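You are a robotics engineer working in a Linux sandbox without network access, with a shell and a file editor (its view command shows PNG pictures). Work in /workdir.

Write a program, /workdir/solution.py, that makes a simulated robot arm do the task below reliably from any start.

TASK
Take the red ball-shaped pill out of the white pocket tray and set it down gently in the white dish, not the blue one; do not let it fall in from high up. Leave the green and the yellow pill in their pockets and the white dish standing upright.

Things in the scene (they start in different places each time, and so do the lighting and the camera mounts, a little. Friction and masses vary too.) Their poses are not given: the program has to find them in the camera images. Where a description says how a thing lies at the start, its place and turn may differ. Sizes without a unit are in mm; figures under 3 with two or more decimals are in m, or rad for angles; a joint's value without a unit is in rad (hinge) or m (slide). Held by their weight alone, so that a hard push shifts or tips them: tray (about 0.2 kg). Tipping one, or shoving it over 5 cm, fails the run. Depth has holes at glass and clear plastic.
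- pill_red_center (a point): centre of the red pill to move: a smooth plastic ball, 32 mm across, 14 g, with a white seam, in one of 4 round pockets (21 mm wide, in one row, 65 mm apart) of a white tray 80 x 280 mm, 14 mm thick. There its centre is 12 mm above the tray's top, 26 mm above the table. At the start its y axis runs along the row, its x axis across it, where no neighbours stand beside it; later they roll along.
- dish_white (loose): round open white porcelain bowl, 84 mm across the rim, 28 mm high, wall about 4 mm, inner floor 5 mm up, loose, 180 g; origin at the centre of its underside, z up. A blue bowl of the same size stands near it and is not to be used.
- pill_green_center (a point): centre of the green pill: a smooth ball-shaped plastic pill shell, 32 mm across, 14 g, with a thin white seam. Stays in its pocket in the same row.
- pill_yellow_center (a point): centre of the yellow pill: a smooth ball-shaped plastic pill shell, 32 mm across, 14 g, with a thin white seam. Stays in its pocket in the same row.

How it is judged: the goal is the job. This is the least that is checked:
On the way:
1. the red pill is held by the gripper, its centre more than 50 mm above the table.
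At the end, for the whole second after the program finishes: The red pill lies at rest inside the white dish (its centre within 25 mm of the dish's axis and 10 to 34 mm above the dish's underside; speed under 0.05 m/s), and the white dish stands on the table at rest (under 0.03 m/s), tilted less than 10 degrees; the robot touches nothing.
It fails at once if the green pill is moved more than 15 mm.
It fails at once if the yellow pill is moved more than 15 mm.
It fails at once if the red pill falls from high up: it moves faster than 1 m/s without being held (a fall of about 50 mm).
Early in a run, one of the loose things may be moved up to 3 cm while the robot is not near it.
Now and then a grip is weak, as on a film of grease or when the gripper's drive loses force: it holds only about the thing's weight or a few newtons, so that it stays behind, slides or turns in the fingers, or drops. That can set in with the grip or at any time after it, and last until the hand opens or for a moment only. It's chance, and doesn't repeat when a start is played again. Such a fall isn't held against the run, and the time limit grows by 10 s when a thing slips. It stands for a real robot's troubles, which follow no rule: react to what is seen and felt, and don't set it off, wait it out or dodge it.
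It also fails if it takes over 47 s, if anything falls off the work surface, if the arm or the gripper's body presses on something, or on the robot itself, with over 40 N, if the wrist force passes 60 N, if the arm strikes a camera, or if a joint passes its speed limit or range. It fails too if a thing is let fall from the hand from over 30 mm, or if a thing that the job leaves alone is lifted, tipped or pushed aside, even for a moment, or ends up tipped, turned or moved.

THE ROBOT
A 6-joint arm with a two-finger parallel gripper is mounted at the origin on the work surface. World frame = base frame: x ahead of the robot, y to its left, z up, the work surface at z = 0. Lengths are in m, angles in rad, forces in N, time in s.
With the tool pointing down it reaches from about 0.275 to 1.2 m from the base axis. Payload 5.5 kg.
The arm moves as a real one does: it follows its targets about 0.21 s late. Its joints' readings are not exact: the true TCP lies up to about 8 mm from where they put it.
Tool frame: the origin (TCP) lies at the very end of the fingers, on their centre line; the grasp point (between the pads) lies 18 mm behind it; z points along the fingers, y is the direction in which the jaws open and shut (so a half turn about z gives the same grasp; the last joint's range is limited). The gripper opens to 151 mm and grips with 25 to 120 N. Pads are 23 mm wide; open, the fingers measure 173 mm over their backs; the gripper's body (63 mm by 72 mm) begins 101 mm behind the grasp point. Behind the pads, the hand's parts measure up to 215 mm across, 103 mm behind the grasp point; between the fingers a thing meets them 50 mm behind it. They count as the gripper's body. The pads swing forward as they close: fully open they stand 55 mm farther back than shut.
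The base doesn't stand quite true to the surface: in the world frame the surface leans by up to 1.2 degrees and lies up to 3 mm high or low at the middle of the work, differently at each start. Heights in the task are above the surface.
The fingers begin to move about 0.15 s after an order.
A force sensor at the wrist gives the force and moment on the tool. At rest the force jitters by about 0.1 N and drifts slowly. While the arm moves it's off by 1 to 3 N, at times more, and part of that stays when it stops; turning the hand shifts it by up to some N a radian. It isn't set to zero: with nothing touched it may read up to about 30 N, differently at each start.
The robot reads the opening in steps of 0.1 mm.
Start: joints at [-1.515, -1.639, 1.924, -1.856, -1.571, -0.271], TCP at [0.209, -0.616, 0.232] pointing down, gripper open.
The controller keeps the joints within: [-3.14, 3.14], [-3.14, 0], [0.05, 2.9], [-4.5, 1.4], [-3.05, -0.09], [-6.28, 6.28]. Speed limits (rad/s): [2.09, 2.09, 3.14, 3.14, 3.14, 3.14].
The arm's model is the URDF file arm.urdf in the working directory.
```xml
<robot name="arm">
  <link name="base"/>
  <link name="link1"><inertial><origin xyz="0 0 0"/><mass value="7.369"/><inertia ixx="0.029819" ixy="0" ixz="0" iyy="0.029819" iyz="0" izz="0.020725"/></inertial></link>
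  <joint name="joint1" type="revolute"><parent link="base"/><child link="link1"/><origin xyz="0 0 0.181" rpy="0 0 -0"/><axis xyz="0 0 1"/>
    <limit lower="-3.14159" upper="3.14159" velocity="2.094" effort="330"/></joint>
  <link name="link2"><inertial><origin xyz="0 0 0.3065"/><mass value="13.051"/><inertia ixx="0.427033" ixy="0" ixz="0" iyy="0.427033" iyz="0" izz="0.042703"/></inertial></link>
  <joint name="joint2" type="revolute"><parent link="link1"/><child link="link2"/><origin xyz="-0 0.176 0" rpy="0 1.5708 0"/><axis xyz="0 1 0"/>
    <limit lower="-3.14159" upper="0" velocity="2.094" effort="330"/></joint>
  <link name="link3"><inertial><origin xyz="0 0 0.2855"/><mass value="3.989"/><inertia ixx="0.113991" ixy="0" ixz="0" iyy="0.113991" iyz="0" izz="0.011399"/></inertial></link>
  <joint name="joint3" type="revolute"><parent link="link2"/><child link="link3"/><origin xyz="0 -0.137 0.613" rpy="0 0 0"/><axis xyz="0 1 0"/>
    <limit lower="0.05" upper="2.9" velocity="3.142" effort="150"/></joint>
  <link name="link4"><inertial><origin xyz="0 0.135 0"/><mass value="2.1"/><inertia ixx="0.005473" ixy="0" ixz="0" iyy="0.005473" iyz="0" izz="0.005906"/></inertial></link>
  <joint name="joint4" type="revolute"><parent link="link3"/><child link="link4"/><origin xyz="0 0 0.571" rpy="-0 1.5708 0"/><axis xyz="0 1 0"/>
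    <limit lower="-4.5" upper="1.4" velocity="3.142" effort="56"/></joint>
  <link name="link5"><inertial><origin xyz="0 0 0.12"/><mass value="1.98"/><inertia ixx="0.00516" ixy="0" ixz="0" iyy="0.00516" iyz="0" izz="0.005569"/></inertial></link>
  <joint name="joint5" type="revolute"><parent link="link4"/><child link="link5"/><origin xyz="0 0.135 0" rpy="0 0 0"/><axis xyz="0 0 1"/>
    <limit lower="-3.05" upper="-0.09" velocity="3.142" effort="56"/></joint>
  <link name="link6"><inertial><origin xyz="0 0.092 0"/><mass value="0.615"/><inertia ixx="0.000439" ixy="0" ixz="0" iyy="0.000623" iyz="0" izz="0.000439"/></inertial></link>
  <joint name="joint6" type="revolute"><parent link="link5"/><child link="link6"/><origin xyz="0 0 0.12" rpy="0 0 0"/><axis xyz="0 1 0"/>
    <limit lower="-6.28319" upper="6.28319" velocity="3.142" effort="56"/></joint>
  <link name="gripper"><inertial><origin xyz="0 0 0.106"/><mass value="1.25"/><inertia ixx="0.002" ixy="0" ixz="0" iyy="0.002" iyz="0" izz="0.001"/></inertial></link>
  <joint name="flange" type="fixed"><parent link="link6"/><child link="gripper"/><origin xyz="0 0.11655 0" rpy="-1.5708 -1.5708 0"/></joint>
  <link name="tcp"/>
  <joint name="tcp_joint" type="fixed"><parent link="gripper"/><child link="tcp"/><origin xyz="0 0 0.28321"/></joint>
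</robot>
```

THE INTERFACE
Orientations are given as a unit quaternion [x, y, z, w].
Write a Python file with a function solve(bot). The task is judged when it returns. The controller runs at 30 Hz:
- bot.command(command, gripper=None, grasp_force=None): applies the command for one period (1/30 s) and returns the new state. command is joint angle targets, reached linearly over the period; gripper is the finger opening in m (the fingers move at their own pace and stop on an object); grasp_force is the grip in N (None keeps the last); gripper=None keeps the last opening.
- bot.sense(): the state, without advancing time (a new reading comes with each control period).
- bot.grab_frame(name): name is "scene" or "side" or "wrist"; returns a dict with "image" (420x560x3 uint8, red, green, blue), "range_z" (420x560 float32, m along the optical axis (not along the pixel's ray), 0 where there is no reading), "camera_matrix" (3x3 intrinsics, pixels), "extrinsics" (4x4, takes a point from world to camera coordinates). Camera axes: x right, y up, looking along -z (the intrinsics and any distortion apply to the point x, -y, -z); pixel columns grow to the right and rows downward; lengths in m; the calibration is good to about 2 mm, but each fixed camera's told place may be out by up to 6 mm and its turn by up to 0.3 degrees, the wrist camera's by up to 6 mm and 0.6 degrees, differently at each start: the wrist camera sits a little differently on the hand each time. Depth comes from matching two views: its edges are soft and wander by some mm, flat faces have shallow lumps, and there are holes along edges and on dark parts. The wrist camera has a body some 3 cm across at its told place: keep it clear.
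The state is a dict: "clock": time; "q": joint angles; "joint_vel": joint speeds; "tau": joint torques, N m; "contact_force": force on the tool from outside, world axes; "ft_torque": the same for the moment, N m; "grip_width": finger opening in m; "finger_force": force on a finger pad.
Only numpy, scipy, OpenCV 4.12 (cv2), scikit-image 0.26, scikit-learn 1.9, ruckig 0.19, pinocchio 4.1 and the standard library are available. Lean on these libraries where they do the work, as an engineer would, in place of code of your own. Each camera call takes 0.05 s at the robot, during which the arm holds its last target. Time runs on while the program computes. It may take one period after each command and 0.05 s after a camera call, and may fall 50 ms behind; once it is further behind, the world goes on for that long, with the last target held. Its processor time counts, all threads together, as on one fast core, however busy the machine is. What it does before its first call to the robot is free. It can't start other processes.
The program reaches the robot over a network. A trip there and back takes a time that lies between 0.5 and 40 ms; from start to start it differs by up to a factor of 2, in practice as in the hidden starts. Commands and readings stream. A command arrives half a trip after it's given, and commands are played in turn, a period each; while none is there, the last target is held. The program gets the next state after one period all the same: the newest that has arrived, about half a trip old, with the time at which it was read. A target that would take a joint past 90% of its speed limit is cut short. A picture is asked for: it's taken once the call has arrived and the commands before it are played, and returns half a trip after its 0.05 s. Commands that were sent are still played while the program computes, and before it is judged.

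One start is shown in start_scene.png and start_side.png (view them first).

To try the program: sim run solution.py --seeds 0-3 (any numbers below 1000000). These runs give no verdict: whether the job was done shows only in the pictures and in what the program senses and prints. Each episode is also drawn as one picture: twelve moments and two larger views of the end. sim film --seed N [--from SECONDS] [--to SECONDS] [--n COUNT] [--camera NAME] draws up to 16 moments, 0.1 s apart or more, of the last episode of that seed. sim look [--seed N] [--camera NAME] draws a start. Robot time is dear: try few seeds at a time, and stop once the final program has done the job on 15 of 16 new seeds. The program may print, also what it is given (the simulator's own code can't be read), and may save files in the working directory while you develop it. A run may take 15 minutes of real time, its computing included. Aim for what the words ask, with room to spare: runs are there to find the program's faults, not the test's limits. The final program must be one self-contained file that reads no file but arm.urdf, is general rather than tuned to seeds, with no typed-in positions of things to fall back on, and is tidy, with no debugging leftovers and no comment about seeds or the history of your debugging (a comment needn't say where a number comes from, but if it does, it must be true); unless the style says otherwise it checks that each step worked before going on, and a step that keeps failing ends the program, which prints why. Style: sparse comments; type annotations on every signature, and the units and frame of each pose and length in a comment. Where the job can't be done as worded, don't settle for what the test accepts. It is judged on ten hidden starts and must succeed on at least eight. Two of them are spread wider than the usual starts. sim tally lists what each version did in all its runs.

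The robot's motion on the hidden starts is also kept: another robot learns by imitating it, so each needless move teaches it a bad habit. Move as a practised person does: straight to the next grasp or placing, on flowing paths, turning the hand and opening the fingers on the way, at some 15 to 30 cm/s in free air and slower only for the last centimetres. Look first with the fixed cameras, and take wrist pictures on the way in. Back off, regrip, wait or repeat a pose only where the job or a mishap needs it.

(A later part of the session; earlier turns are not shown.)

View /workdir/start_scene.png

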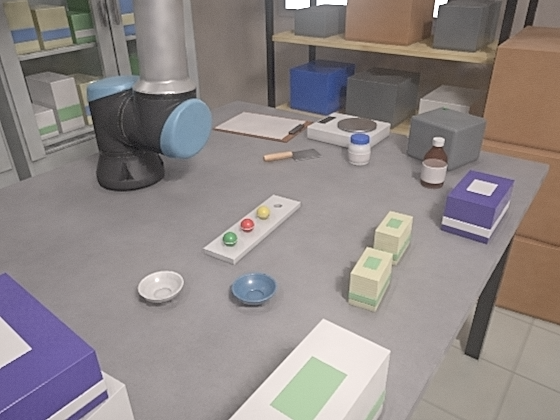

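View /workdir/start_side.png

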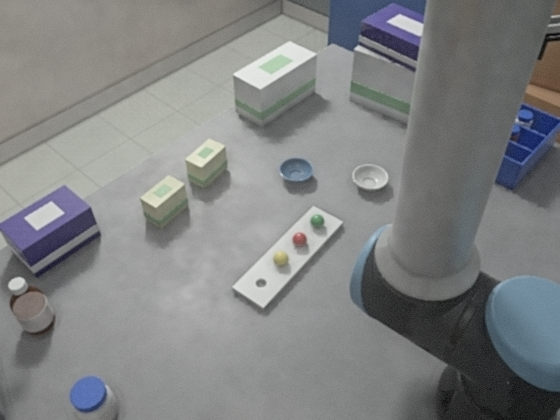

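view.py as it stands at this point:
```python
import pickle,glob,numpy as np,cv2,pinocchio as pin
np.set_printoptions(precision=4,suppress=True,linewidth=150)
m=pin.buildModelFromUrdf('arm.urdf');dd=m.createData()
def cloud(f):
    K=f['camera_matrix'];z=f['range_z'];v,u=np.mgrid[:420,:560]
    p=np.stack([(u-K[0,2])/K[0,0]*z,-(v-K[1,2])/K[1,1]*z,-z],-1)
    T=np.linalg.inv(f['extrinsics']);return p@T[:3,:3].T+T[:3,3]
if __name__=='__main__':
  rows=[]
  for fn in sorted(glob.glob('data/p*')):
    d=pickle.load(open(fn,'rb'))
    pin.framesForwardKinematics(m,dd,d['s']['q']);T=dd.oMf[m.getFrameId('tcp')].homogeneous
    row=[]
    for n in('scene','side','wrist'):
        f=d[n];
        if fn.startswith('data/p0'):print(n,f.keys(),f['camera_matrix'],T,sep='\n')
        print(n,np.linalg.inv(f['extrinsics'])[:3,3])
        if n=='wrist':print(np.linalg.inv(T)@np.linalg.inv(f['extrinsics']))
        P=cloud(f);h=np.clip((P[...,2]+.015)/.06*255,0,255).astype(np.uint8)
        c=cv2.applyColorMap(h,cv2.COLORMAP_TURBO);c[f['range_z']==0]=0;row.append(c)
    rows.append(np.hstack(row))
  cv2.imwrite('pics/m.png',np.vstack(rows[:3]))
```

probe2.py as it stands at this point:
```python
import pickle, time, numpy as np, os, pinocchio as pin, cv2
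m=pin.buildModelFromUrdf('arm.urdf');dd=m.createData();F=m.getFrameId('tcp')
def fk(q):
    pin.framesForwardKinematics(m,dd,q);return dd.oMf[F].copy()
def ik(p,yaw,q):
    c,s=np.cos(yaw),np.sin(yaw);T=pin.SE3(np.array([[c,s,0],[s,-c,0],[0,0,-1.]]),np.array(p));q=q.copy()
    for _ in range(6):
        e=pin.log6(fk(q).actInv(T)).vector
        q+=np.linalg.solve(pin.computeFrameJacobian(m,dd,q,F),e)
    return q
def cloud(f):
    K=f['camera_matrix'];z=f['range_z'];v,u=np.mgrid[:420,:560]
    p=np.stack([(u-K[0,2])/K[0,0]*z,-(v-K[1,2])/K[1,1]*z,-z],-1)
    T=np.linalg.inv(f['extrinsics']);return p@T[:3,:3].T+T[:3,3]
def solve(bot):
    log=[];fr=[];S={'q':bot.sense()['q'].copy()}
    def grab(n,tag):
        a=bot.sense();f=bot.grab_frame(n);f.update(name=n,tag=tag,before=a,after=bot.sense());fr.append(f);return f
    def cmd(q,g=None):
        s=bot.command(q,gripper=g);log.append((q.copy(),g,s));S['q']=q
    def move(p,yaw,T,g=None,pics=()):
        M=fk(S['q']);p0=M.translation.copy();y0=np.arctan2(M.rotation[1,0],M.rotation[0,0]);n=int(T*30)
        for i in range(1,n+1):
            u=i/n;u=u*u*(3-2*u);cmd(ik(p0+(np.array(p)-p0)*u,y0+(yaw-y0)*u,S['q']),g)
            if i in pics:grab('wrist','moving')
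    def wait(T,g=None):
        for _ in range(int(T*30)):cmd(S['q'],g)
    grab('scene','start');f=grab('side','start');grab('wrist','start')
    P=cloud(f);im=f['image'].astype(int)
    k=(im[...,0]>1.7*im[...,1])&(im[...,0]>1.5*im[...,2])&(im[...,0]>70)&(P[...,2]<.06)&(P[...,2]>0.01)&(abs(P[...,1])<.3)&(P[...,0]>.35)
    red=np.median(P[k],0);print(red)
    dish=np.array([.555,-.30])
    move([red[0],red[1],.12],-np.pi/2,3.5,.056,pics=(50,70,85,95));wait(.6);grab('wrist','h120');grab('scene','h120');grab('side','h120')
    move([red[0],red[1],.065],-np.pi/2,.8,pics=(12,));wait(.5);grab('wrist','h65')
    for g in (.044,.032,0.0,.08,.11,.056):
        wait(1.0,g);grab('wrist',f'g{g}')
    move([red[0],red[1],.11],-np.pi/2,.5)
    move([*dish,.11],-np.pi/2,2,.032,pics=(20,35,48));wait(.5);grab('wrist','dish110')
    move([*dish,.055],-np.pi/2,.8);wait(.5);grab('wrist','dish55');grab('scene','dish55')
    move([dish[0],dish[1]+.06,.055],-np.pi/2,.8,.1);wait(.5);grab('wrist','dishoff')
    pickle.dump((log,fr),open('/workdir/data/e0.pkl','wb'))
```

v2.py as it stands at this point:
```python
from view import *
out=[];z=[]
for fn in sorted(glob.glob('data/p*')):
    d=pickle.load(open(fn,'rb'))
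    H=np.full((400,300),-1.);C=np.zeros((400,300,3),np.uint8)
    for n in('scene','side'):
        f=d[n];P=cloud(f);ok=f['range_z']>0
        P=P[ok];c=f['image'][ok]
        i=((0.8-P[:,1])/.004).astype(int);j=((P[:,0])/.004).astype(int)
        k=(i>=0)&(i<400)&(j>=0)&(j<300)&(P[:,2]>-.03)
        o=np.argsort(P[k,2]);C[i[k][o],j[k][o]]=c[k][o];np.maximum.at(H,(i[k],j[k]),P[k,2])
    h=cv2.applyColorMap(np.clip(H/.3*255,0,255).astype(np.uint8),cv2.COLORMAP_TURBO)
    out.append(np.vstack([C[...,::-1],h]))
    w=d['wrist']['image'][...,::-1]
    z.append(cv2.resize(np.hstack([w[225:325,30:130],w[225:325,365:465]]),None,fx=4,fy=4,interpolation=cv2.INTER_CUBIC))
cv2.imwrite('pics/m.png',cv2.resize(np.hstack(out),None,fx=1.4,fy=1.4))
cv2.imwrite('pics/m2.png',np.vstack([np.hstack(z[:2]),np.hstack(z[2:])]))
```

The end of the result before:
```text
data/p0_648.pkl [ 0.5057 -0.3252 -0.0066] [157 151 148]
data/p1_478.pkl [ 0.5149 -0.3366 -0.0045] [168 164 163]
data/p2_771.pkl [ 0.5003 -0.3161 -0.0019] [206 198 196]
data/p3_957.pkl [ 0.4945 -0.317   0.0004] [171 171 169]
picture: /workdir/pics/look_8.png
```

```bash
cd /workdir; python -c "
import cv2,numpy as np
print(np.abs(cv2.imread('pics/look_8.png').astype(int)-cv2.imread('start_scene.png')).mean())"
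sed -i 's/dish=np.array(\[.555,-.30\])/dish=np.array([.503,-.322])/' probe2.py; sim run probe2.py --seeds 0; ls pics
```

```text
37.53649092970522
seed 0: ran (20.14 s, 0.08 s of it while the program computed)
  peaks (forces smoothed over 0.04 s; joint_speed as a share of its limit): {'wrist_N': 2.08, 'joint_speed': 0.34}
  printed:
    [0.49057324 0.07960481 0.03104916]
seed 0 drawn, picture: /workdir/pics/film_5_0.png
1 run
film_5_0.png
look_1.png
look_2.png
look_3.png
look_4.png
look_5.png
look_6.png
look_7.png
look_8.png
m.png
m2.png
```

View /workdir/pics/film_5_0.png

```bash
cd /workdir; cat > v3.py <<'E'
from view import *
import sys
log,fr=pickle.load(open('data/e0.pkl','rb'))
ims=[]
for i,f in enumerate(fr):
    print(i,f['name'],f['tag'],f['before']['clock'],f['after']['clock'],f['after']['grip_width'])
    if f['name']=='wrist':
        im=f['image'][...,::-1].copy();cv2.putText(im,f"{i} {f['tag']}",(5,20),0,.7,(0,0,255),2);ims.append(im)
while len(ims)%4:ims.append(ims[0]*0)
cv2.imwrite('pics/m.png',cv2.resize(np.vstack([np.hstack(ims[i:i+4]) for i in range(0,len(ims),4)]),None,fx=.8,fy=.8,interpolation=cv2.INTER_AREA))
E
python v3.py
```

View /workdir/pics/m.png

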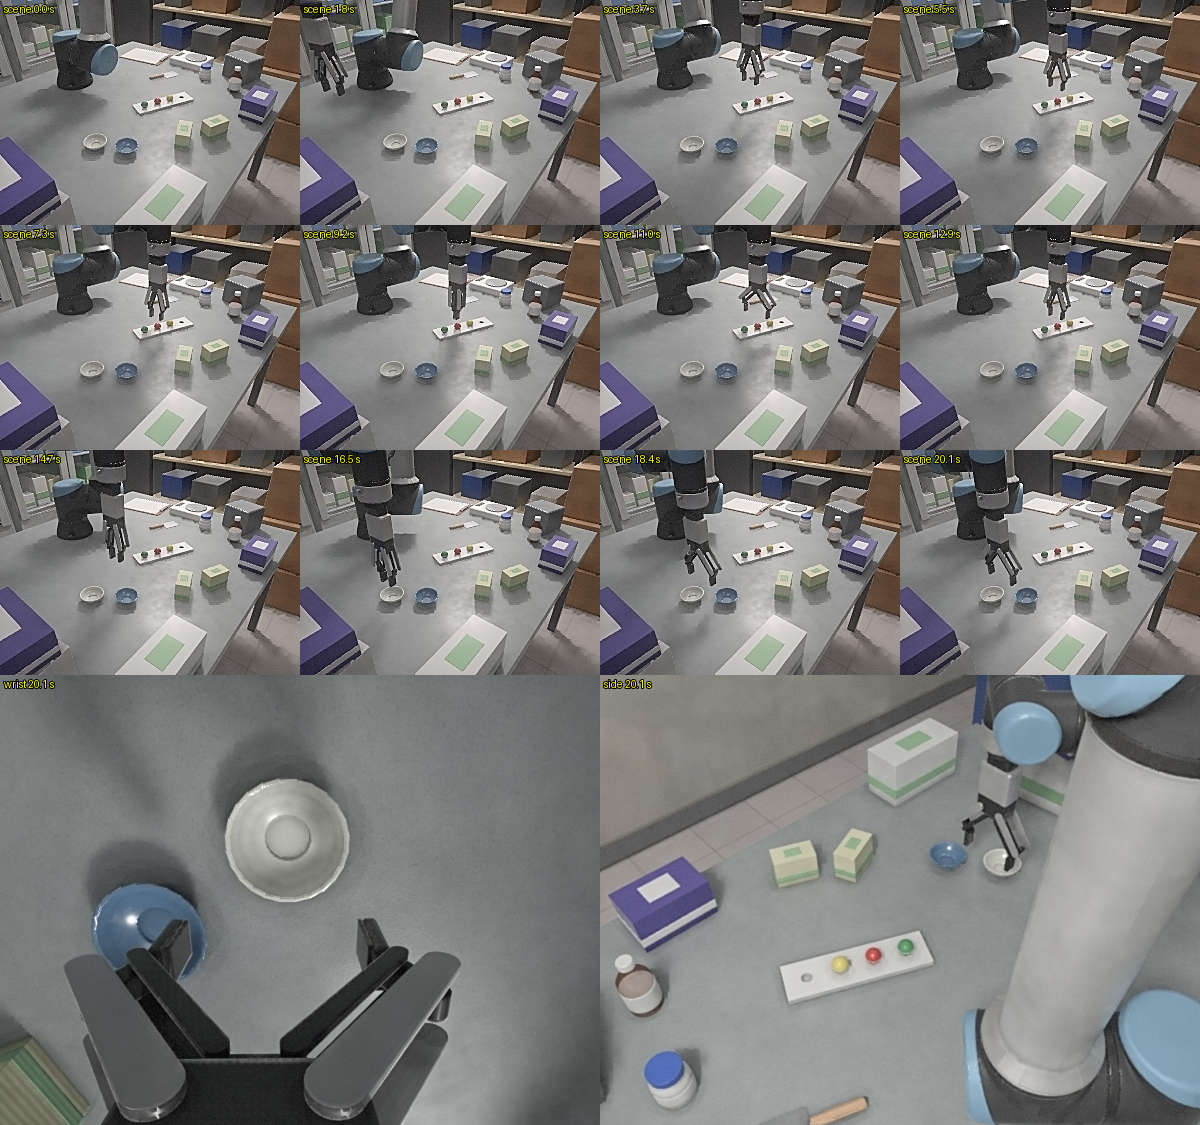

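```text
0 scene start 0.0 0.0583 0.15079199999999998
1 side start 0.0583 0.1333 0.15079199999999998
2 wrist start 0.1333 0.2 0.15079199999999998
3 wrist moving 1.8667 1.9417 0.056032
4 wrist moving 2.6083 2.675 0.056032
5 wrist moving 3.175 3.25 0.056032
6 wrist moving 3.5833 3.65 0.056032
7 wrist h120 4.5833 4.65 0.056032
8 scene h120 4.65 4.725 0.056032
9 side h120 4.725 4.7917 0.056032
10 wrist moving 5.1917 5.2667 0.056032
11 wrist h65 6.1667 6.2333 0.056032
12 wrist g0.044 7.2333 7.3083 0.043981
13 wrist g0.032 8.3083 8.375 0.032033
14 wrist g0.0 9.375 9.45 0.0
15 wrist g0.08 10.45 10.5167 0.08003099999999999
16 wrist g0.11 11.5167 11.5833 0.11000399999999999
17 wrist g0.056 12.5833 12.6583 0.056032
18 wrist moving 13.825 13.8917 0.032033
19 wrist moving 14.3917 14.4667 0.032033
20 wrist moving 14.9 14.9667 0.032033
21 wrist dish110 15.8667 15.9417 0.032033
22 wrist dish55 17.2417 17.3083 0.032033
23 scene dish55 17.3083 17.375 0.032033
24 wrist dishoff 18.675 18.75 0.10001299999999999
```

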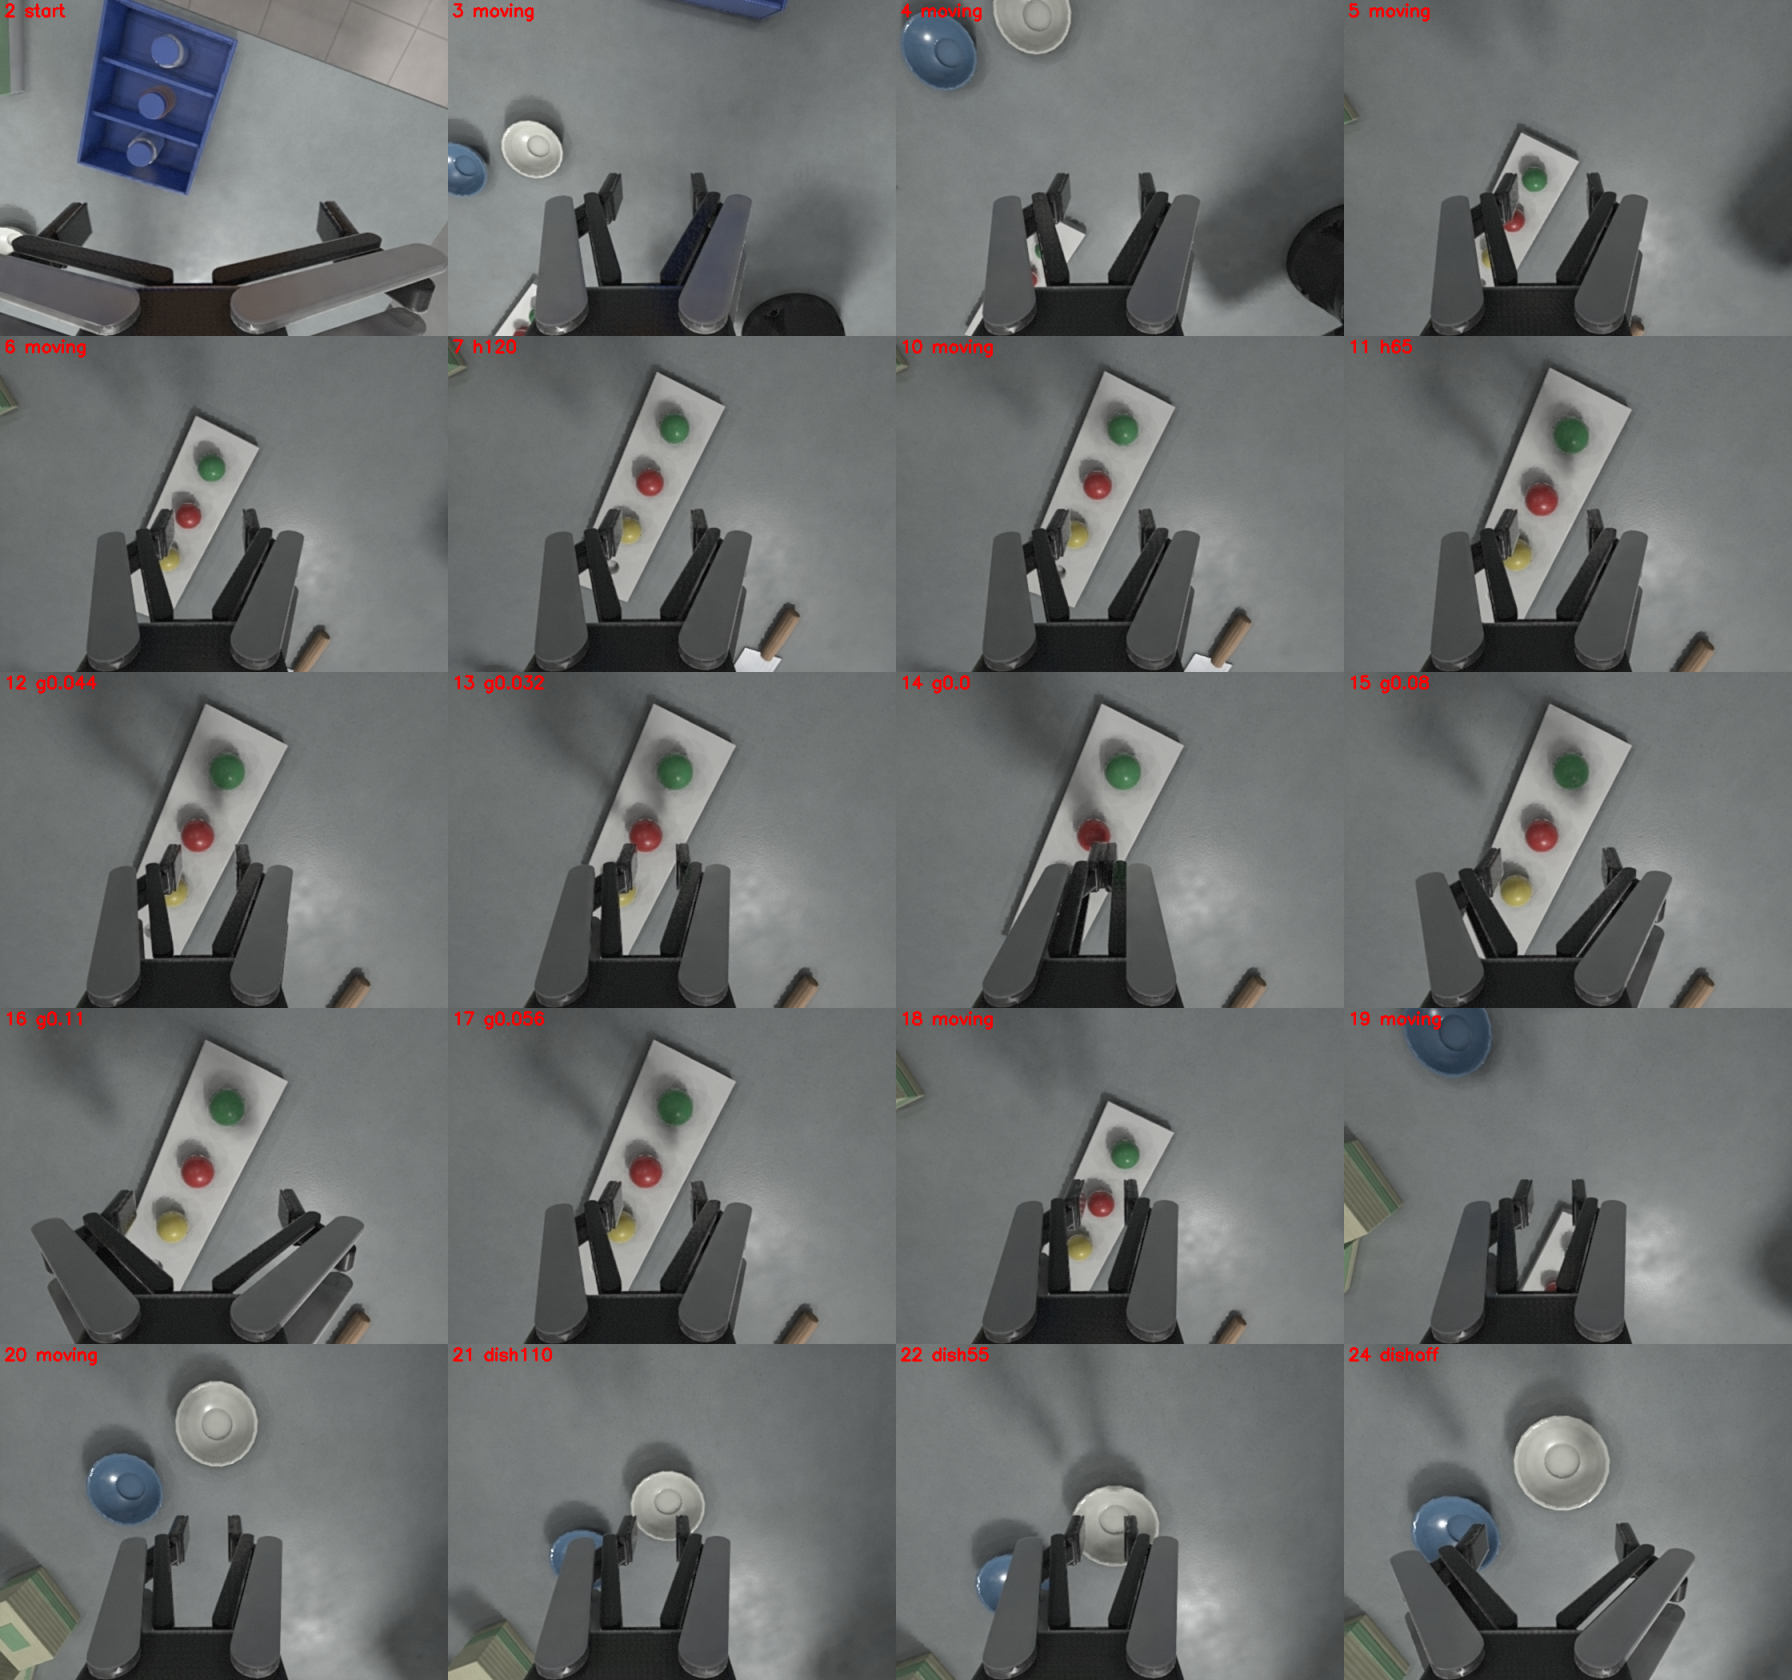

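```bash
cd /workdir; cat > v4.py <<'E'
from view import *
from scipy.optimize import least_squares
log,fr=pickle.load(open('data/e0.pkl','rb'))
def fk(q):
    pin.framesForwardKinematics(m,dd,q);return dd.oMf[m.getFrameId('tcp')].homogeneous.copy()
HC=np.linalg.inv(fk(fr[2]['after']['q']))@np.linalg.inv(fr[2]['extrinsics'])
def plane(P):
    P=P[(abs(P[:,2])<.02)][::7];k=np.ones(len(P),bool)
    for t in(.006,.003,.002,.002):
        A=np.c_[P[:,:2],np.ones(len(P))];c=np.linalg.lstsq(A[k],P[k,2],rcond=None)[0];k=abs(A@c-P[:,2])<t
    return c
if __name__=='__main__':
  for i,f in enumerate(fr):
    P=cloud(f);ok=f['range_z']>0;c=plane(P[ok&(P[...,0]>.2)&(abs(P[...,1])<.6)&(P[...,0]<.9)])
    s=f"{i} {f['name']} {f['tag']} plane {c[:2]} z@ {c@[.49,.08,1]:.4f} "
    T=np.linalg.inv(f['extrinsics'])
    if f['name']=='wrist':
        s+=f"ext-after {(T@np.linalg.inv(HC)-fk(f['after']['q']))[:3,3]} ext-before {(T@np.linalg.inv(HC)-fk(f['before']['q']))[:3,3]}"
    im=f['image'].astype(int);k=(im[...,0]>1.5*im[...,1])&(im[...,0]>1.4*im[...,2])&(im[...,0]>40)&(abs(P[...,0]-.49)<.05)&(abs(P[...,1]-.08)<.05)
    if k.sum()>100:
        cs,_=cv2.findContours(k.astype(np.uint8),cv2.RETR_EXTERNAL,cv2.CHAIN_APPROX_NONE);cn=max(cs,key=cv2.contourArea)
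        k=np.zeros((420,560),np.uint8);cv2.drawContours(k,[cv2.convexHull(cn)],0,1,-1)
        K=f['camera_matrix'];v,u=np.nonzero(k);r=np.c_[(u-K[0,2])/K[0,0],-(v-K[1,2])/K[0,0],-np.ones(len(u))];n=np.linalg.norm(r,axis=1)
        om=(1/n**3).sum()/K[0,0]**2;d=(r/n[:,None]**4).sum(0);d/=np.linalg.norm(d);d=T[:3,:3]@d
        D=.016/np.sin(np.arccos(1-om/2/np.pi))
        k2=(cv2.erode(k,np.ones((7,7)))>0)&ok;Q=P[k2]
        t=least_squares(lambda t:np.linalg.norm(Q-T[:3,3]-t*d,axis=1)-.016,D+.004,loss='soft_l1',f_scale=.001).x
        t2=(c@[*T[:2,3],1]+.026-T[2,3])/(d[2]-c[:2]@d[:2])
        s+=f"\n     size {T[:3,3]+D*d} depth {T[:3,3]+t*d} plane {T[:3,3]+t2*d}"
    print(s)
  # lag
  t=np.array([l[2]['clock'] for l in log]);qc=np.array([l[0] for l in log]);q=np.array([l[2]['q'] for l in log]);w=np.array([l[2]['grip_width'] for l in log])
  pc=np.array([fk(x)[:3,3] for x in qc]);p=np.array([fk(x)[:3,3] for x in q])
  for i in range(40,125):print(round(t[i],3),(np.linalg.norm(p[i]-p[i-1])/(t[i]-t[i-1])).round(3),np.linalg.norm(pc[i]-p[i]).round(4),log[i][2]['contact_force'])
  print(w[:40]); print([ (round(l[2]['finger_force'],1),round(l[2]['grip_width'],4)) for l in log if l[1]==0.0])
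  z=[]
  for i in (2,16,15,17,12,13,14,19,21):
    z.append(cv2.resize(fr[i]['image'][195:300,150:400,::-1] if i!=2 else fr[i]['image'][225:330,30:280,::-1],None,fx=2.6,fy=2.6,interpolation=cv2.INTER_CUBIC))
  cv2.imwrite('pics/m.png',np.vstack([np.hstack(z[i:i+3]) for i in(0,3,6)]))
E
python v4.py
```

View /workdir/pics/m.png

```text
0 scene start plane [-0.0058  0.0144] z@ 0.0079 
1 side start plane [-0.0047  0.0118] z@ -0.0028 
     size [ 0.6042 -0.0144 -0.1652] depth [0.482  0.0881 0.0471] plane [0.4958 0.0765 0.0231]
2 wrist start plane [0.0073 0.0063] z@ 0.0077 ext-after [0. 0. 0.] ext-before [ 0. -0. -0.]
3 wrist moving plane [0.0105 0.0079] z@ 0.0090 ext-after [-0.0059 -0.0144  0.0024] ext-before [ 0.003   0.0072 -0.0012]
4 wrist moving plane [0.0131 0.0086] z@ 0.0093 ext-after [-0.0056 -0.0139  0.0022] ext-before [ 0.0019  0.0047 -0.0007]
5 wrist moving plane [0.0144 0.0099] z@ 0.0091 ext-after [-0.005  -0.0124  0.002 ] ext-before [ 0.0015  0.0036 -0.0006]
     size [ 0.5225  0.157  -0.0839] depth [0.4993 0.0806 0.0355] plane [0.4993 0.0808 0.0352]
6 wrist moving plane [0.0148 0.0108] z@ 0.0087 ext-after [-0.0027 -0.0068  0.0011] ext-before [ 0.0009  0.0024 -0.0004]
     size [0.5071 0.092  0.0038] depth [0.4991 0.0665 0.0609] plane [0.5028 0.0781 0.0349]
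7 wrist h120 plane [0.0152 0.0114] z@ 0.0085 ext-after [-0. -0.  0.] ext-before [ 0.  0. -0.]
     size [0.5055 0.0868 0.0074] depth [0.5004 0.0699 0.0616] plane [0.503  0.0783 0.0347]
8 scene h120 plane [-0.0055  0.0149] z@ 0.0081 
9 side h120 plane [-0.0037  0.0118] z@ -0.0029 
     size [ 0.5938 -0.0052 -0.1462] depth [0.4995 0.0739 0.0176] plane [0.4963 0.0765 0.0231]
10 wrist moving plane [0.0149 0.0111] z@ 0.0084 ext-after [-0.      0.      0.0039] ext-before [ 0.     -0.     -0.0018]
     size [0.5053 0.0868 0.0081] depth [0.5002 0.0696 0.0616] plane [0.5028 0.0783 0.0346]
11 wrist h65 plane [0.0151 0.0113] z@ 0.0085 ext-after [-0. -0.  0.] ext-before [ 0. -0. -0.]
     size [0.5046 0.0861 0.0133] depth [0.4993 0.0682 0.0607] plane [0.5022 0.0781 0.0346]
12 wrist g0.044 plane [0.0151 0.0112] z@ 0.0085 ext-after [ 0. -0. -0.] ext-before [ 0. -0. -0.]
     size [0.5045 0.0858 0.0142] depth [0.4993 0.0682 0.0608] plane [0.5022 0.0781 0.0346]
13 wrist g0.032 plane [0.0151 0.0114] z@ 0.0085 ext-after [ 0. -0.  0.] ext-before [ 0. -0. -0.]
     size [0.5046 0.0859 0.0144] depth [0.4994 0.0684 0.0606] plane [0.5023 0.0782 0.0346]
14 wrist g0.0 plane [0.0151 0.0112] z@ 0.0085 ext-after [ 0. -0.  0.] ext-before [ 0.  0. -0.]
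     size [ 0.507   0.0903 -0.002 ] depth [0.4998 0.0669 0.0611] plane [0.5028 0.0767 0.0346]
15 wrist g0.08 plane [0.015  0.0112] z@ 0.0085 ext-after [0. 0. 0.] ext-before [ 0. -0.  0.]
     size [0.5047 0.0865 0.0128] depth [0.4994 0.0683 0.0608] plane [0.5023 0.0782 0.0346]
16 wrist g0.11 plane [0.0151 0.0112] z@ 0.0085 ext-after [ 0. -0. -0.] ext-before [ 0. -0. -0.]
     size [0.5047 0.0867 0.0122] depth [0.4994 0.0684 0.0606] plane [0.5022 0.0783 0.0346]
17 wrist g0.056 plane [0.0151 0.0112] z@ 0.0084 ext-after [ 0. -0.  0.] ext-before [ 0. -0. -0.]
     size [0.5045 0.0862 0.0134] depth [0.4993 0.0683 0.0608] plane [0.5022 0.0782 0.0346]
18 wrist moving plane [0.0149 0.0104] z@ 0.0084 ext-after [-0.0004  0.0109 -0.    ] ext-before [ 0.0001 -0.0035  0.    ]
     size [0.5056 0.0944 0.0028] depth [0.5005 0.0651 0.0601] plane [0.5028 0.0781 0.0346]
19 wrist moving plane [0.0142 0.0088] z@ 0.0079 ext-after [-0.0006  0.0171 -0.    ] ext-before [ 0.0002 -0.0049  0.    ]
20 wrist moving plane [0.0135 0.0076] z@ 0.0071 ext-after [-0.0003  0.0119 -0.    ] ext-before [ 0.0001 -0.0041  0.    ]
21 wrist dish110 plane [0.013 0.007] z@ 0.0066 ext-after [0.     0.0001 0.    ] ext-before [ 0. -0. -0.]
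22 wrist dish55 plane [0.0131 0.0071] z@ 0.0066 ext-after [-0.  0.  0.] ext-before [ 0. -0. -0.]
23 scene dish55 plane [-0.0059  0.0145] z@ 0.0080 
24 wrist dishoff plane [0.0134 0.0075] z@ 0.0070 ext-after [ 0. -0. -0.] ext-before [ 0.  0. -0.]
1.567 0.283 0.0648 [ 1.8127  4.614  -7.8883]
1.6 0.287 0.0656 [ 2.5267  5.5713 -7.5781]
1.633 0.291 0.0663 [ 2.6975  4.6131 -6.8178]
1.667 0.295 0.067 [ 3.3036  3.7846 -7.7874]
1.7 0.299 0.0676 [ 2.5633  4.7028 -8.1357]
1.733 0.302 0.0682 [ 3.4307  5.4536 -7.9983]
1.767 0.304 0.0687 [ 2.1444  6.3441 -8.811 ]
1.8 0.308 0.0692 [ 1.7254  5.3299 -8.3699]
1.833 0.311 0.0696 [ 2.6014  4.9011 -7.9796]
1.867 0.312 0.07 [ 3.3048  4.3013 -7.8722]
1.975 0.309 0.0474 [ 3.6426  6.0604 -8.3453]
2.008 0.253 0.0498 [ 4.0243  6.2643 -8.3358]
2.042 0.218 0.0533 [ 3.513   5.1393 -8.3677]
2.075 0.215 0.057 [ 2.371   4.0188 -8.2116]
2.108 0.228 0.0602 [ 2.2058  4.1193 -7.5649]
2.142 0.244 0.0629 [ 1.4285  4.7736 -7.5924]
2.175 0.261 0.0649 [ 1.2242  4.0551 -7.7897]
2.208 0.276 0.0665 [ 0.8221  3.8796 -7.7421]
2.242 0.286 0.0676 [ 2.8789  3.5364 -7.691 ]
2.275 0.296 0.0684 [ 3.6573  5.0616 -7.3969]
2.308 0.303 0.0689 [ 2.3184  5.5818 -6.7136]
2.342 0.306 0.0692 [ 3.1743  5.4715 -7.9069]
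2.375 0.31 0.0693 [ 1.7649  4.164  -8.0121]
2.408 0.314 0.0692 [ 3.613   4.7064 -8.3811]
2.442 0.313 0.0691 [ 2.719   5.7838 -9.111 ]
2.475 0.314 0.0688 [ 2.0333  5.2604 -8.1672]
2.508 0.313 0.0684 [ 1.7462  3.919  -9.0722]
2.542 0.311 0.0679 [ 1.0211  4.4781 -7.7862]
2.575 0.311 0.0674 [ 2.1596  4.6201 -7.6705]
2.608 0.309 0.0668 [ 2.5618  4.375  -8.6204]
2.708 0.299 0.0465 [ 3.5139  7.4776 -9.2495]
2.742 0.249 0.0476 [ 3.9705  7.6392 -9.8584]
2.775 0.218 0.0496 [ 3.7011  5.5813 -9.5852]
2.808 0.211 0.0517 [ 2.9518  4.4147 -8.3128]
2.842 0.215 0.0535 [ 2.5223  4.0261 -7.7772]
2.875 0.225 0.0547 [ 2.8979  3.5534 -8.0275]
2.908 0.234 0.0555 [ 3.1524  3.7347 -8.2089]
2.942 0.241 0.0558 [ 3.6138  5.1514 -8.2998]
2.975 0.247 0.0558 [ 3.138   4.1764 -7.8567]
3.008 0.25 0.0555 [ 1.4492  3.0906 -7.7236]
3.042 0.25 0.0549 [ 2.6273  4.505  -6.9973]
3.075 0.251 0.054 [ 2.9921  5.8775 -7.223 ]
3.108 0.249 0.0531 [ 3.9105  5.9273 -8.105 ]
3.142 0.245 0.0519 [ 2.9913  4.995  -7.9032]
3.175 0.242 0.0507 [ 2.6893  4.619  -8.9379]
3.283 0.226 0.0327 [ 4.096   5.881  -8.4166]
3.317 0.178 0.0331 [ 4.2086  4.5281 -8.4664]
3.35 0.155 0.0339 [ 2.6411  3.9741 -7.9197]
3.383 0.148 0.0348 [ 2.5475  4.3717 -8.6393]
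3.417 0.149 0.0352 [ 1.7462  4.2419 -7.4449]
3.45 0.153 0.0353 [ 2.4723  4.4467 -7.2767]
3.483 0.156 0.035 [ 2.8749  5.359  -8.3623]
3.517 0.158 0.0342 [ 3.4195  5.1186 -8.7033]
3.55 0.158 0.0332 [ 3.4166  3.9471 -8.8715]
3.583 0.156 0.0319 [ 2.9358  4.6182 -8.1436]
3.683 0.146 0.0209 [ 3.4061  5.5    -7.9497]
3.717 0.117 0.0202 [ 2.9401  5.2983 -8.2276]
3.75 0.101 0.0197 [ 3.0685  5.0303 -8.4069]
3.783 0.094 0.0191 [ 3.0306  4.3362 -7.5736]
3.817 0.09 0.0183 [ 3.775   4.8068 -8.124 ]
3.85 0.088 0.0171 [ 3.4865  4.647  -7.9302]
3.883 0.085 0.0157 [ 3.4374  4.7569 -8.142 ]
3.917 0.081 0.014 [ 3.2961  5.0015 -8.7705]
3.95 0.076 0.0121 [ 3.0637  5.3487 -8.4096]
3.983 0.069 0.01 [ 2.6629  5.1289 -7.699 ]
4.017 0.061 0.0079 [ 2.7916  5.6244 -7.8335]
4.05 0.052 0.0062 [ 3.223   5.0704 -8.0691]
4.083 0.043 0.0047 [ 3.1949  4.6554 -8.0551]
4.117 0.034 0.0036 [ 3.3325  4.6287 -8.0588]
4.15 0.027 0.0027 [ 3.0733  4.8009 -8.1628]
4.183 0.021 0.002 [ 3.15    4.5056 -8.1892]
4.217 0.015 0.0015 [ 3.2509  4.7197 -7.7628]
4.25 0.012 0.0011 [ 3.1071  4.6772 -7.9183]
4.283 0.009 0.0008 [ 3.1093  4.7455 -8.2317]
4.317 0.006 0.0006 [ 3.1012  4.8631 -8.1274]
4.35 0.005 0.0004 [ 3.0411  4.5336 -8.1792]
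4.383 0.004 0.0003 [ 2.8979  4.6748 -8.204 ]
4.417 0.003 0.0002 [ 2.9511  4.8403 -8.0968]
4.45 0.002 0.0002 [ 2.9947  4.824  -8.2131]
4.483 0.001 0.0001 [ 2.9408  4.7465 -8.2185]
4.517 0.001 0.0001 [ 2.9081  4.6592 -8.3137]
4.55 0.001 0.0001 [ 3.075   4.7702 -8.084 ]
4.583 0.001 0.0001 [ 3.0473  4.7007 -8.134 ]
4.825 0.0 0.0003 [ 2.8416  4.6682 -8.2016]
4.858 0.0 0.0011 [ 2.8593  4.627  -8.1966]
[0.1508 0.1508 0.1508 0.1508 0.1508 0.148  0.1446 0.1408 0.1366 0.1319 0.1269 0.1215 0.1158 0.1097 0.1033 0.0965 0.0896 0.0833 0.0779 0.0725 0.0672
 0.0618 0.0571 0.0561 0.056  0.056  0.056  0.056  0.056  0.056  0.056  0.056  0.056  0.056  0.056  0.056  0.056  0.056  0.056  0.056 ]
[(0.0, 0.032), (0.0, 0.032), (0.0, 0.032), (0.0, 0.032), (0.0, 0.032), (0.0, 0.0282), (0.0, 0.023), (0.0, 0.0177), (0.0, 0.0124), (0.0, 0.007), (0.0, 0.0016), (0.0, 0.0002), (0.0, 0.0), (0.0, 0.0), (0.0, 0.0), (0.0, 0.0), (0.0, 0.0), (0.0, 0.0), (0.0, 0.0), (0.0, -0.0), (0.0, -0.0), (0.0, -0.0), (0.0, 0.0), (0.0, 0.0), (0.0, -0.0), (0.0, -0.0), (0.0, -0.0), (0.0, 0.0), (0.0, -0.0), (0.0, -0.0)]
```

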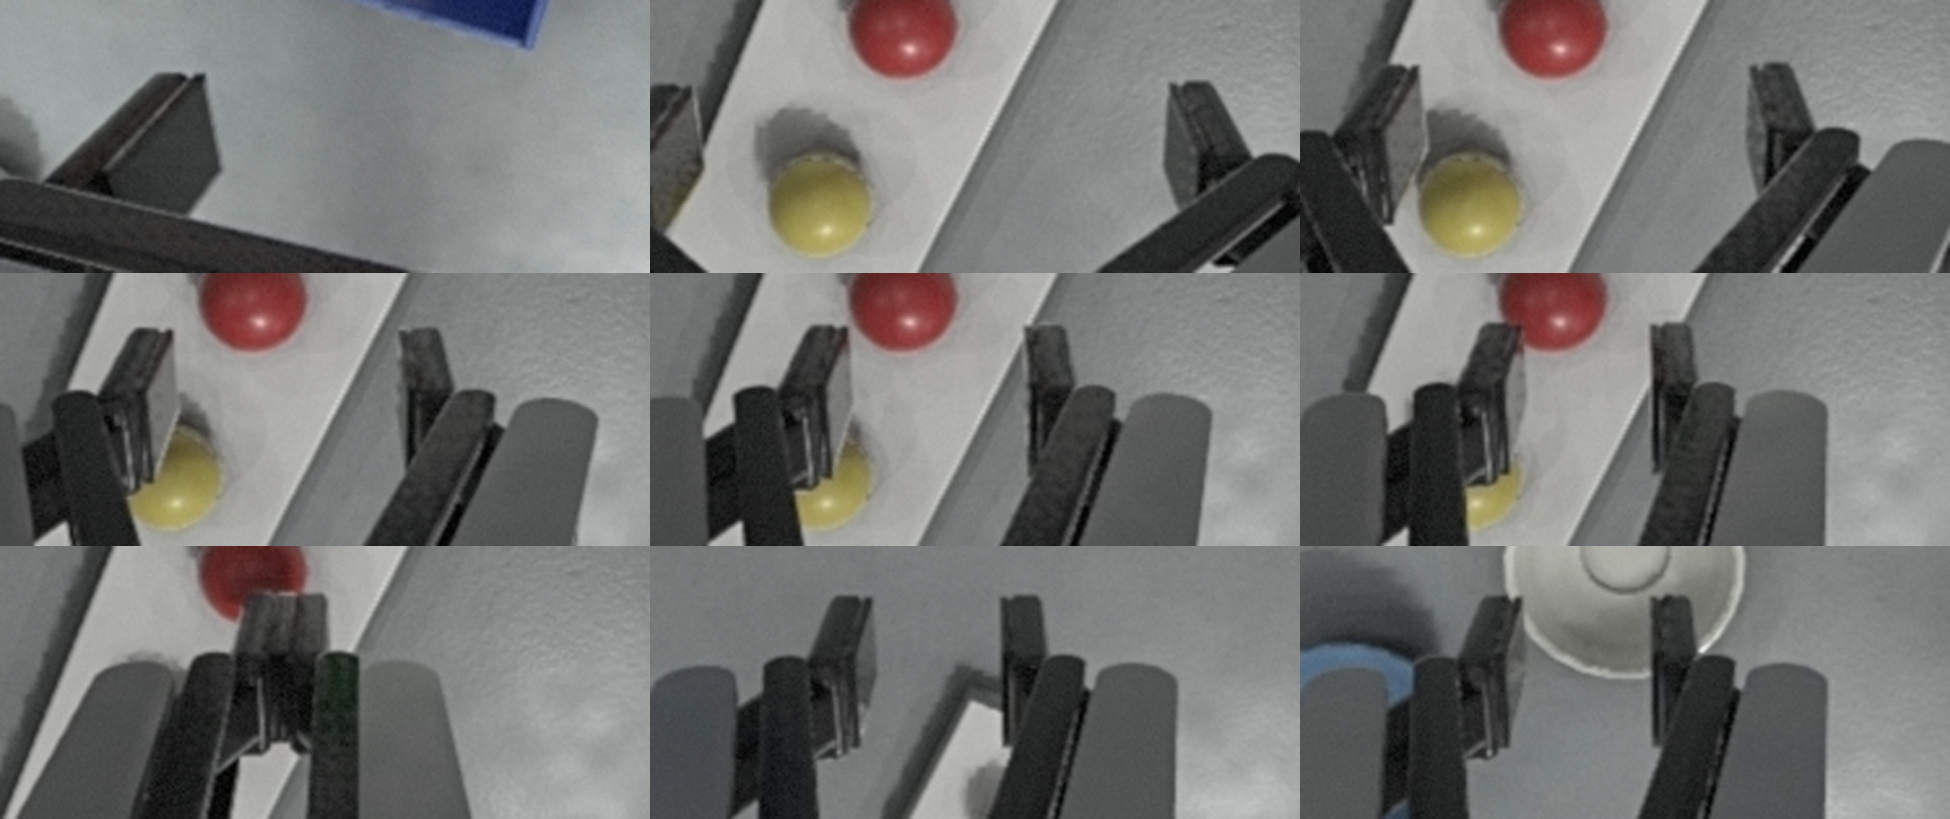

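```bash
cd /workdir; cat > v5.py <<'E'
from v4 import *
for i in (20,24,21):
    f=fr[i];P=cloud(f);ok=f['range_z']>0;c=plane(P[ok&(P[...,0]>.2)&(abs(P[...,1])<.6)&(P[...,0]<.9)])
    h=P[...,2]-P[...,:2]@c[:2]-c[2]
    ctr=np.array([.50,-.335])
    for _ in range(8):
        r=np.linalg.norm(P[...,:2]-ctr,axis=-1);k=ok&(r<.05)&(h>.02)&(h<.035)
        Q=P[k][:,:2];x=least_squares(lambda x:np.linalg.norm(Q-x[:2],axis=1)-x[2],[*ctr,.04]).x;ctr=x[:2]
    print(i,x)
    for a in np.arange(0,.05,.002):
        k=ok&(r>=a)&(r<a+.002)&(h<.04);print(f'{a*1e3+1:.0f}',k.sum(),(np.percentile(h[k],[10,50,90])*1e3).round(1) if k.any() else '')
    if i==24:
        hh=cv2.applyColorMap(np.clip(h/.035*255,0,255).astype(np.uint8),cv2.COLORMAP_TURBO);hh[~ok]=0
        A=cv2.resize(np.hstack([f['image'][70:230,190:350,::-1],hh[70:230,190:350]]),None,fx=4,fy=4,interpolation=cv2.INTER_CUBIC)
f=fr[11];P=cloud(f);ok=f['range_z']>0;c=plane(P[ok]);h=P[...,2]-P[...,:2]@c[:2]-c[2]
hh=cv2.applyColorMap(np.clip(h/.05*255,0,255).astype(np.uint8),cv2.COLORMAP_TURBO);hh[~ok]=0
B=cv2.resize(np.hstack([f['image'][90:250,190:350,::-1],hh[90:250,190:350]]),None,fx=4,fy=4,interpolation=cv2.INTER_CUBIC)
print('tray',np.median(h[60:90,260:300]),'top',np.sort(h[190:215,235:260].ravel())[-20])
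cv2.imwrite('pics/m.png',np.vstack([A,B]))
# hand shape in tool frame
for i in(17,13):
  f=fr[i];P=cloud(f);T=np.linalg.inv(fk(f['after']['q']));Q=P[f['range_z']>0]@T[:3,:3].T+T[:3,3]
  for z in np.arange(0,-.17,-.01):
    k=(Q[:,2]<z+.005)&(Q[:,2]>z-.005)
    if k.sum()>10:print(i,round(z,2),np.percentile(Q[k,1],[1,99]),np.percentile(Q[k,0],[50,95]))
E
python v5.py
```

View /workdir/pics/m.png

```text
20 [ 0.4961 -0.3061  0.0374]
1 16 [4.9 5.2 6.6]
3 54 [4.5 5.4 6.3]
5 86 [4.  5.1 5.9]
7 121 [4.1 5.  6. ]
9 155 [4.  4.9 5.8]
11 186 [3.9 4.8 5.7]
13 227 [4.2 5.1 6.1]
15 264 [4.9 6.1 7.7]
17 315 [6.3 7.8 9.3]
19 332 [ 7.9  9.  10.2]
21 395 [ 8.6  9.7 10.9]
23 418 [ 9.3 10.6 11.7]
25 473 [10.5 11.7 13.1]
27 523 [11.8 13.4 14.7]
29 575 [13.8 15.  16.4]
31 621 [15.4 16.8 18.2]
33 722 [17.3 18.9 21.1]
35 809 [20.  22.2 24.7]
37 833 [23.4 25.7 27.4]
39 704 [25.2 26.8 27.9]
41 470 [17.8 23.4 26.5]
43 347 [ 5.1 13.5 20.8]
45 469 [ 0.2  2.9 13.5]
47 618 [-0.8  0.5  6.5]
49 723 [-0.9  0.2  2.5]
24 [ 0.4952 -0.3059  0.0375]
1 23 [3.8 4.6 5.5]
3 65 [3.9 4.7 5.5]
5 110 [3.9 4.8 5.7]
7 153 [4.1 4.9 5.8]
9 194 [4.1 5.  5.9]
11 240 [4.1 5.  5.9]
13 286 [4.2 5.2 6. ]
15 339 [4.7 5.8 7.1]
17 398 [6.1 7.6 8.9]
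19 444 [7.8 8.9 9.9]
21 487 [ 8.7  9.7 10.7]
23 542 [ 9.4 10.5 11.7]
25 603 [10.6 11.8 12.9]
27 677 [12.  13.4 14.6]
29 737 [13.6 15.  16.3]
31 821 [15.1 16.6 18. ]
33 916 [17.1 18.8 20.5]
35 1095 [19.9 22.2 24.4]
37 1111 [23.8 25.8 27.5]
39 942 [25.9 27.1 28.2]
41 785 [ 6.9 22.5 26.4]
43 573 [-0.2  4.1 21.8]
45 607 [-0.6  0.7 15.4]
47 682 [-0.7  0.4  8.8]
49 776 [-0.8  0.3  4.2]
21 [ 0.4961 -0.3065  0.0372]
1 11 [3.9 4.8 5.5]
3 39 [3.9 4.9 6. ]
5 66 [3.8 4.7 5.8]
7 94 [3.6 4.7 5.6]
9 112 [3.8 4.7 5.8]
11 145 [4.1 5.  5.7]
13 169 [4.  5.2 6.1]
15 189 [4.6 6.  7.2]
17 229 [5.8 7.4 9. ]
19 285 [ 7.7  8.9 10.1]
21 277 [ 8.9 10.2 11.4]
23 297 [10.  11.  12.2]
25 300 [11.1 12.2 13.5]
27 347 [12.  13.3 14.8]
29 367 [13.7 15.1 16.3]
31 379 [15.1 16.7 18.2]
33 457 [17.  18.8 21.2]
35 503 [19.9 22.2 24.6]
37 638 [ 5.2 24.8 27. ]
39 750 [ 0.8 24.6 27.2]
41 443 [-0.5  6.7 26. ]
43 362 [-0.4  0.8 22.1]
45 364 [-0.7  0.5 15.1]
47 416 [-0.7  0.4  8.1]
49 434 [-0.9  0.2  3.3]
tray 0.01384830842245615 top 0.04246378913968332
17 0.0 [-0.1235  0.0737] [-0.016   0.0057]
17 -0.01 [-0.109   0.0813] [0.0032 0.0091]
17 -0.02 [-0.0566  0.0746] [0.0075 0.0094]
17 -0.03 [-0.0731  0.0515] [0.0065 0.0092]
17 -0.04 [-0.0555  0.0646] [0.0046 0.0091]
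17 -0.05 [-0.0561  0.0658] [0.0054 0.0104]
17 -0.06 [-0.0637  0.0637] [0.0092 0.0134]
17 -0.07 [-0.0641  0.0613] [0.0099 0.0175]
17 -0.08 [-0.0603  0.0588] [0.0106 0.0181]
17 -0.09 [-0.0561  0.0555] [0.0152 0.0183]
17 -0.1 [-0.0504  0.0518] [0.0153 0.0183]
17 -0.11 [-0.047   0.0483] [0.0169 0.0183]
17 -0.12 [-0.0429  0.0451] [0.0171 0.0184]
17 -0.13 [-0.0398  0.042 ] [0.0174 0.0185]
17 -0.14 [-0.0352  0.0376] [0.017  0.0185]
17 -0.15 [-0.0313  0.0342] [0.0158 0.0184]
17 -0.16 [-0.0305  0.0333] [0.0145 0.0182]
13 0.0 [-0.0578  0.0279] [-0.0068  0.0068]
13 -0.01 [-0.0442  0.0588] [0.0064 0.0089]
13 -0.02 [-0.0419  0.06  ] [0.007 0.009]
13 -0.03 [-0.0666  0.0444] [0.0067 0.0092]
13 -0.04 [-0.0498  0.0405] [0.0036 0.0091]
13 -0.05 [-0.0526  0.0362] [0.0043 0.0106]
13 -0.06 [-0.0506  0.0495] [0.0101 0.0164]
13 -0.07 [-0.0482  0.0474] [0.0103 0.0182]
13 -0.08 [-0.0461  0.0466] [0.0114 0.0181]
13 -0.09 [-0.0436  0.0451] [0.0158 0.018 ]
13 -0.1 [-0.0443  0.0427] [0.0164 0.0182]
13 -0.11 [-0.0394  0.0407] [0.0172 0.0183]
13 -0.12 [-0.039   0.0388] [0.0173 0.0184]
13 -0.13 [-0.0373  0.0373] [0.0175 0.0185]
13 -0.14 [-0.0328  0.0353] [0.0171 0.0185]
13 -0.15 [-0.0308  0.0339] [0.0155 0.0184]
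13 -0.16 [-0.0305  0.0336] [0.0146 0.0181]
```

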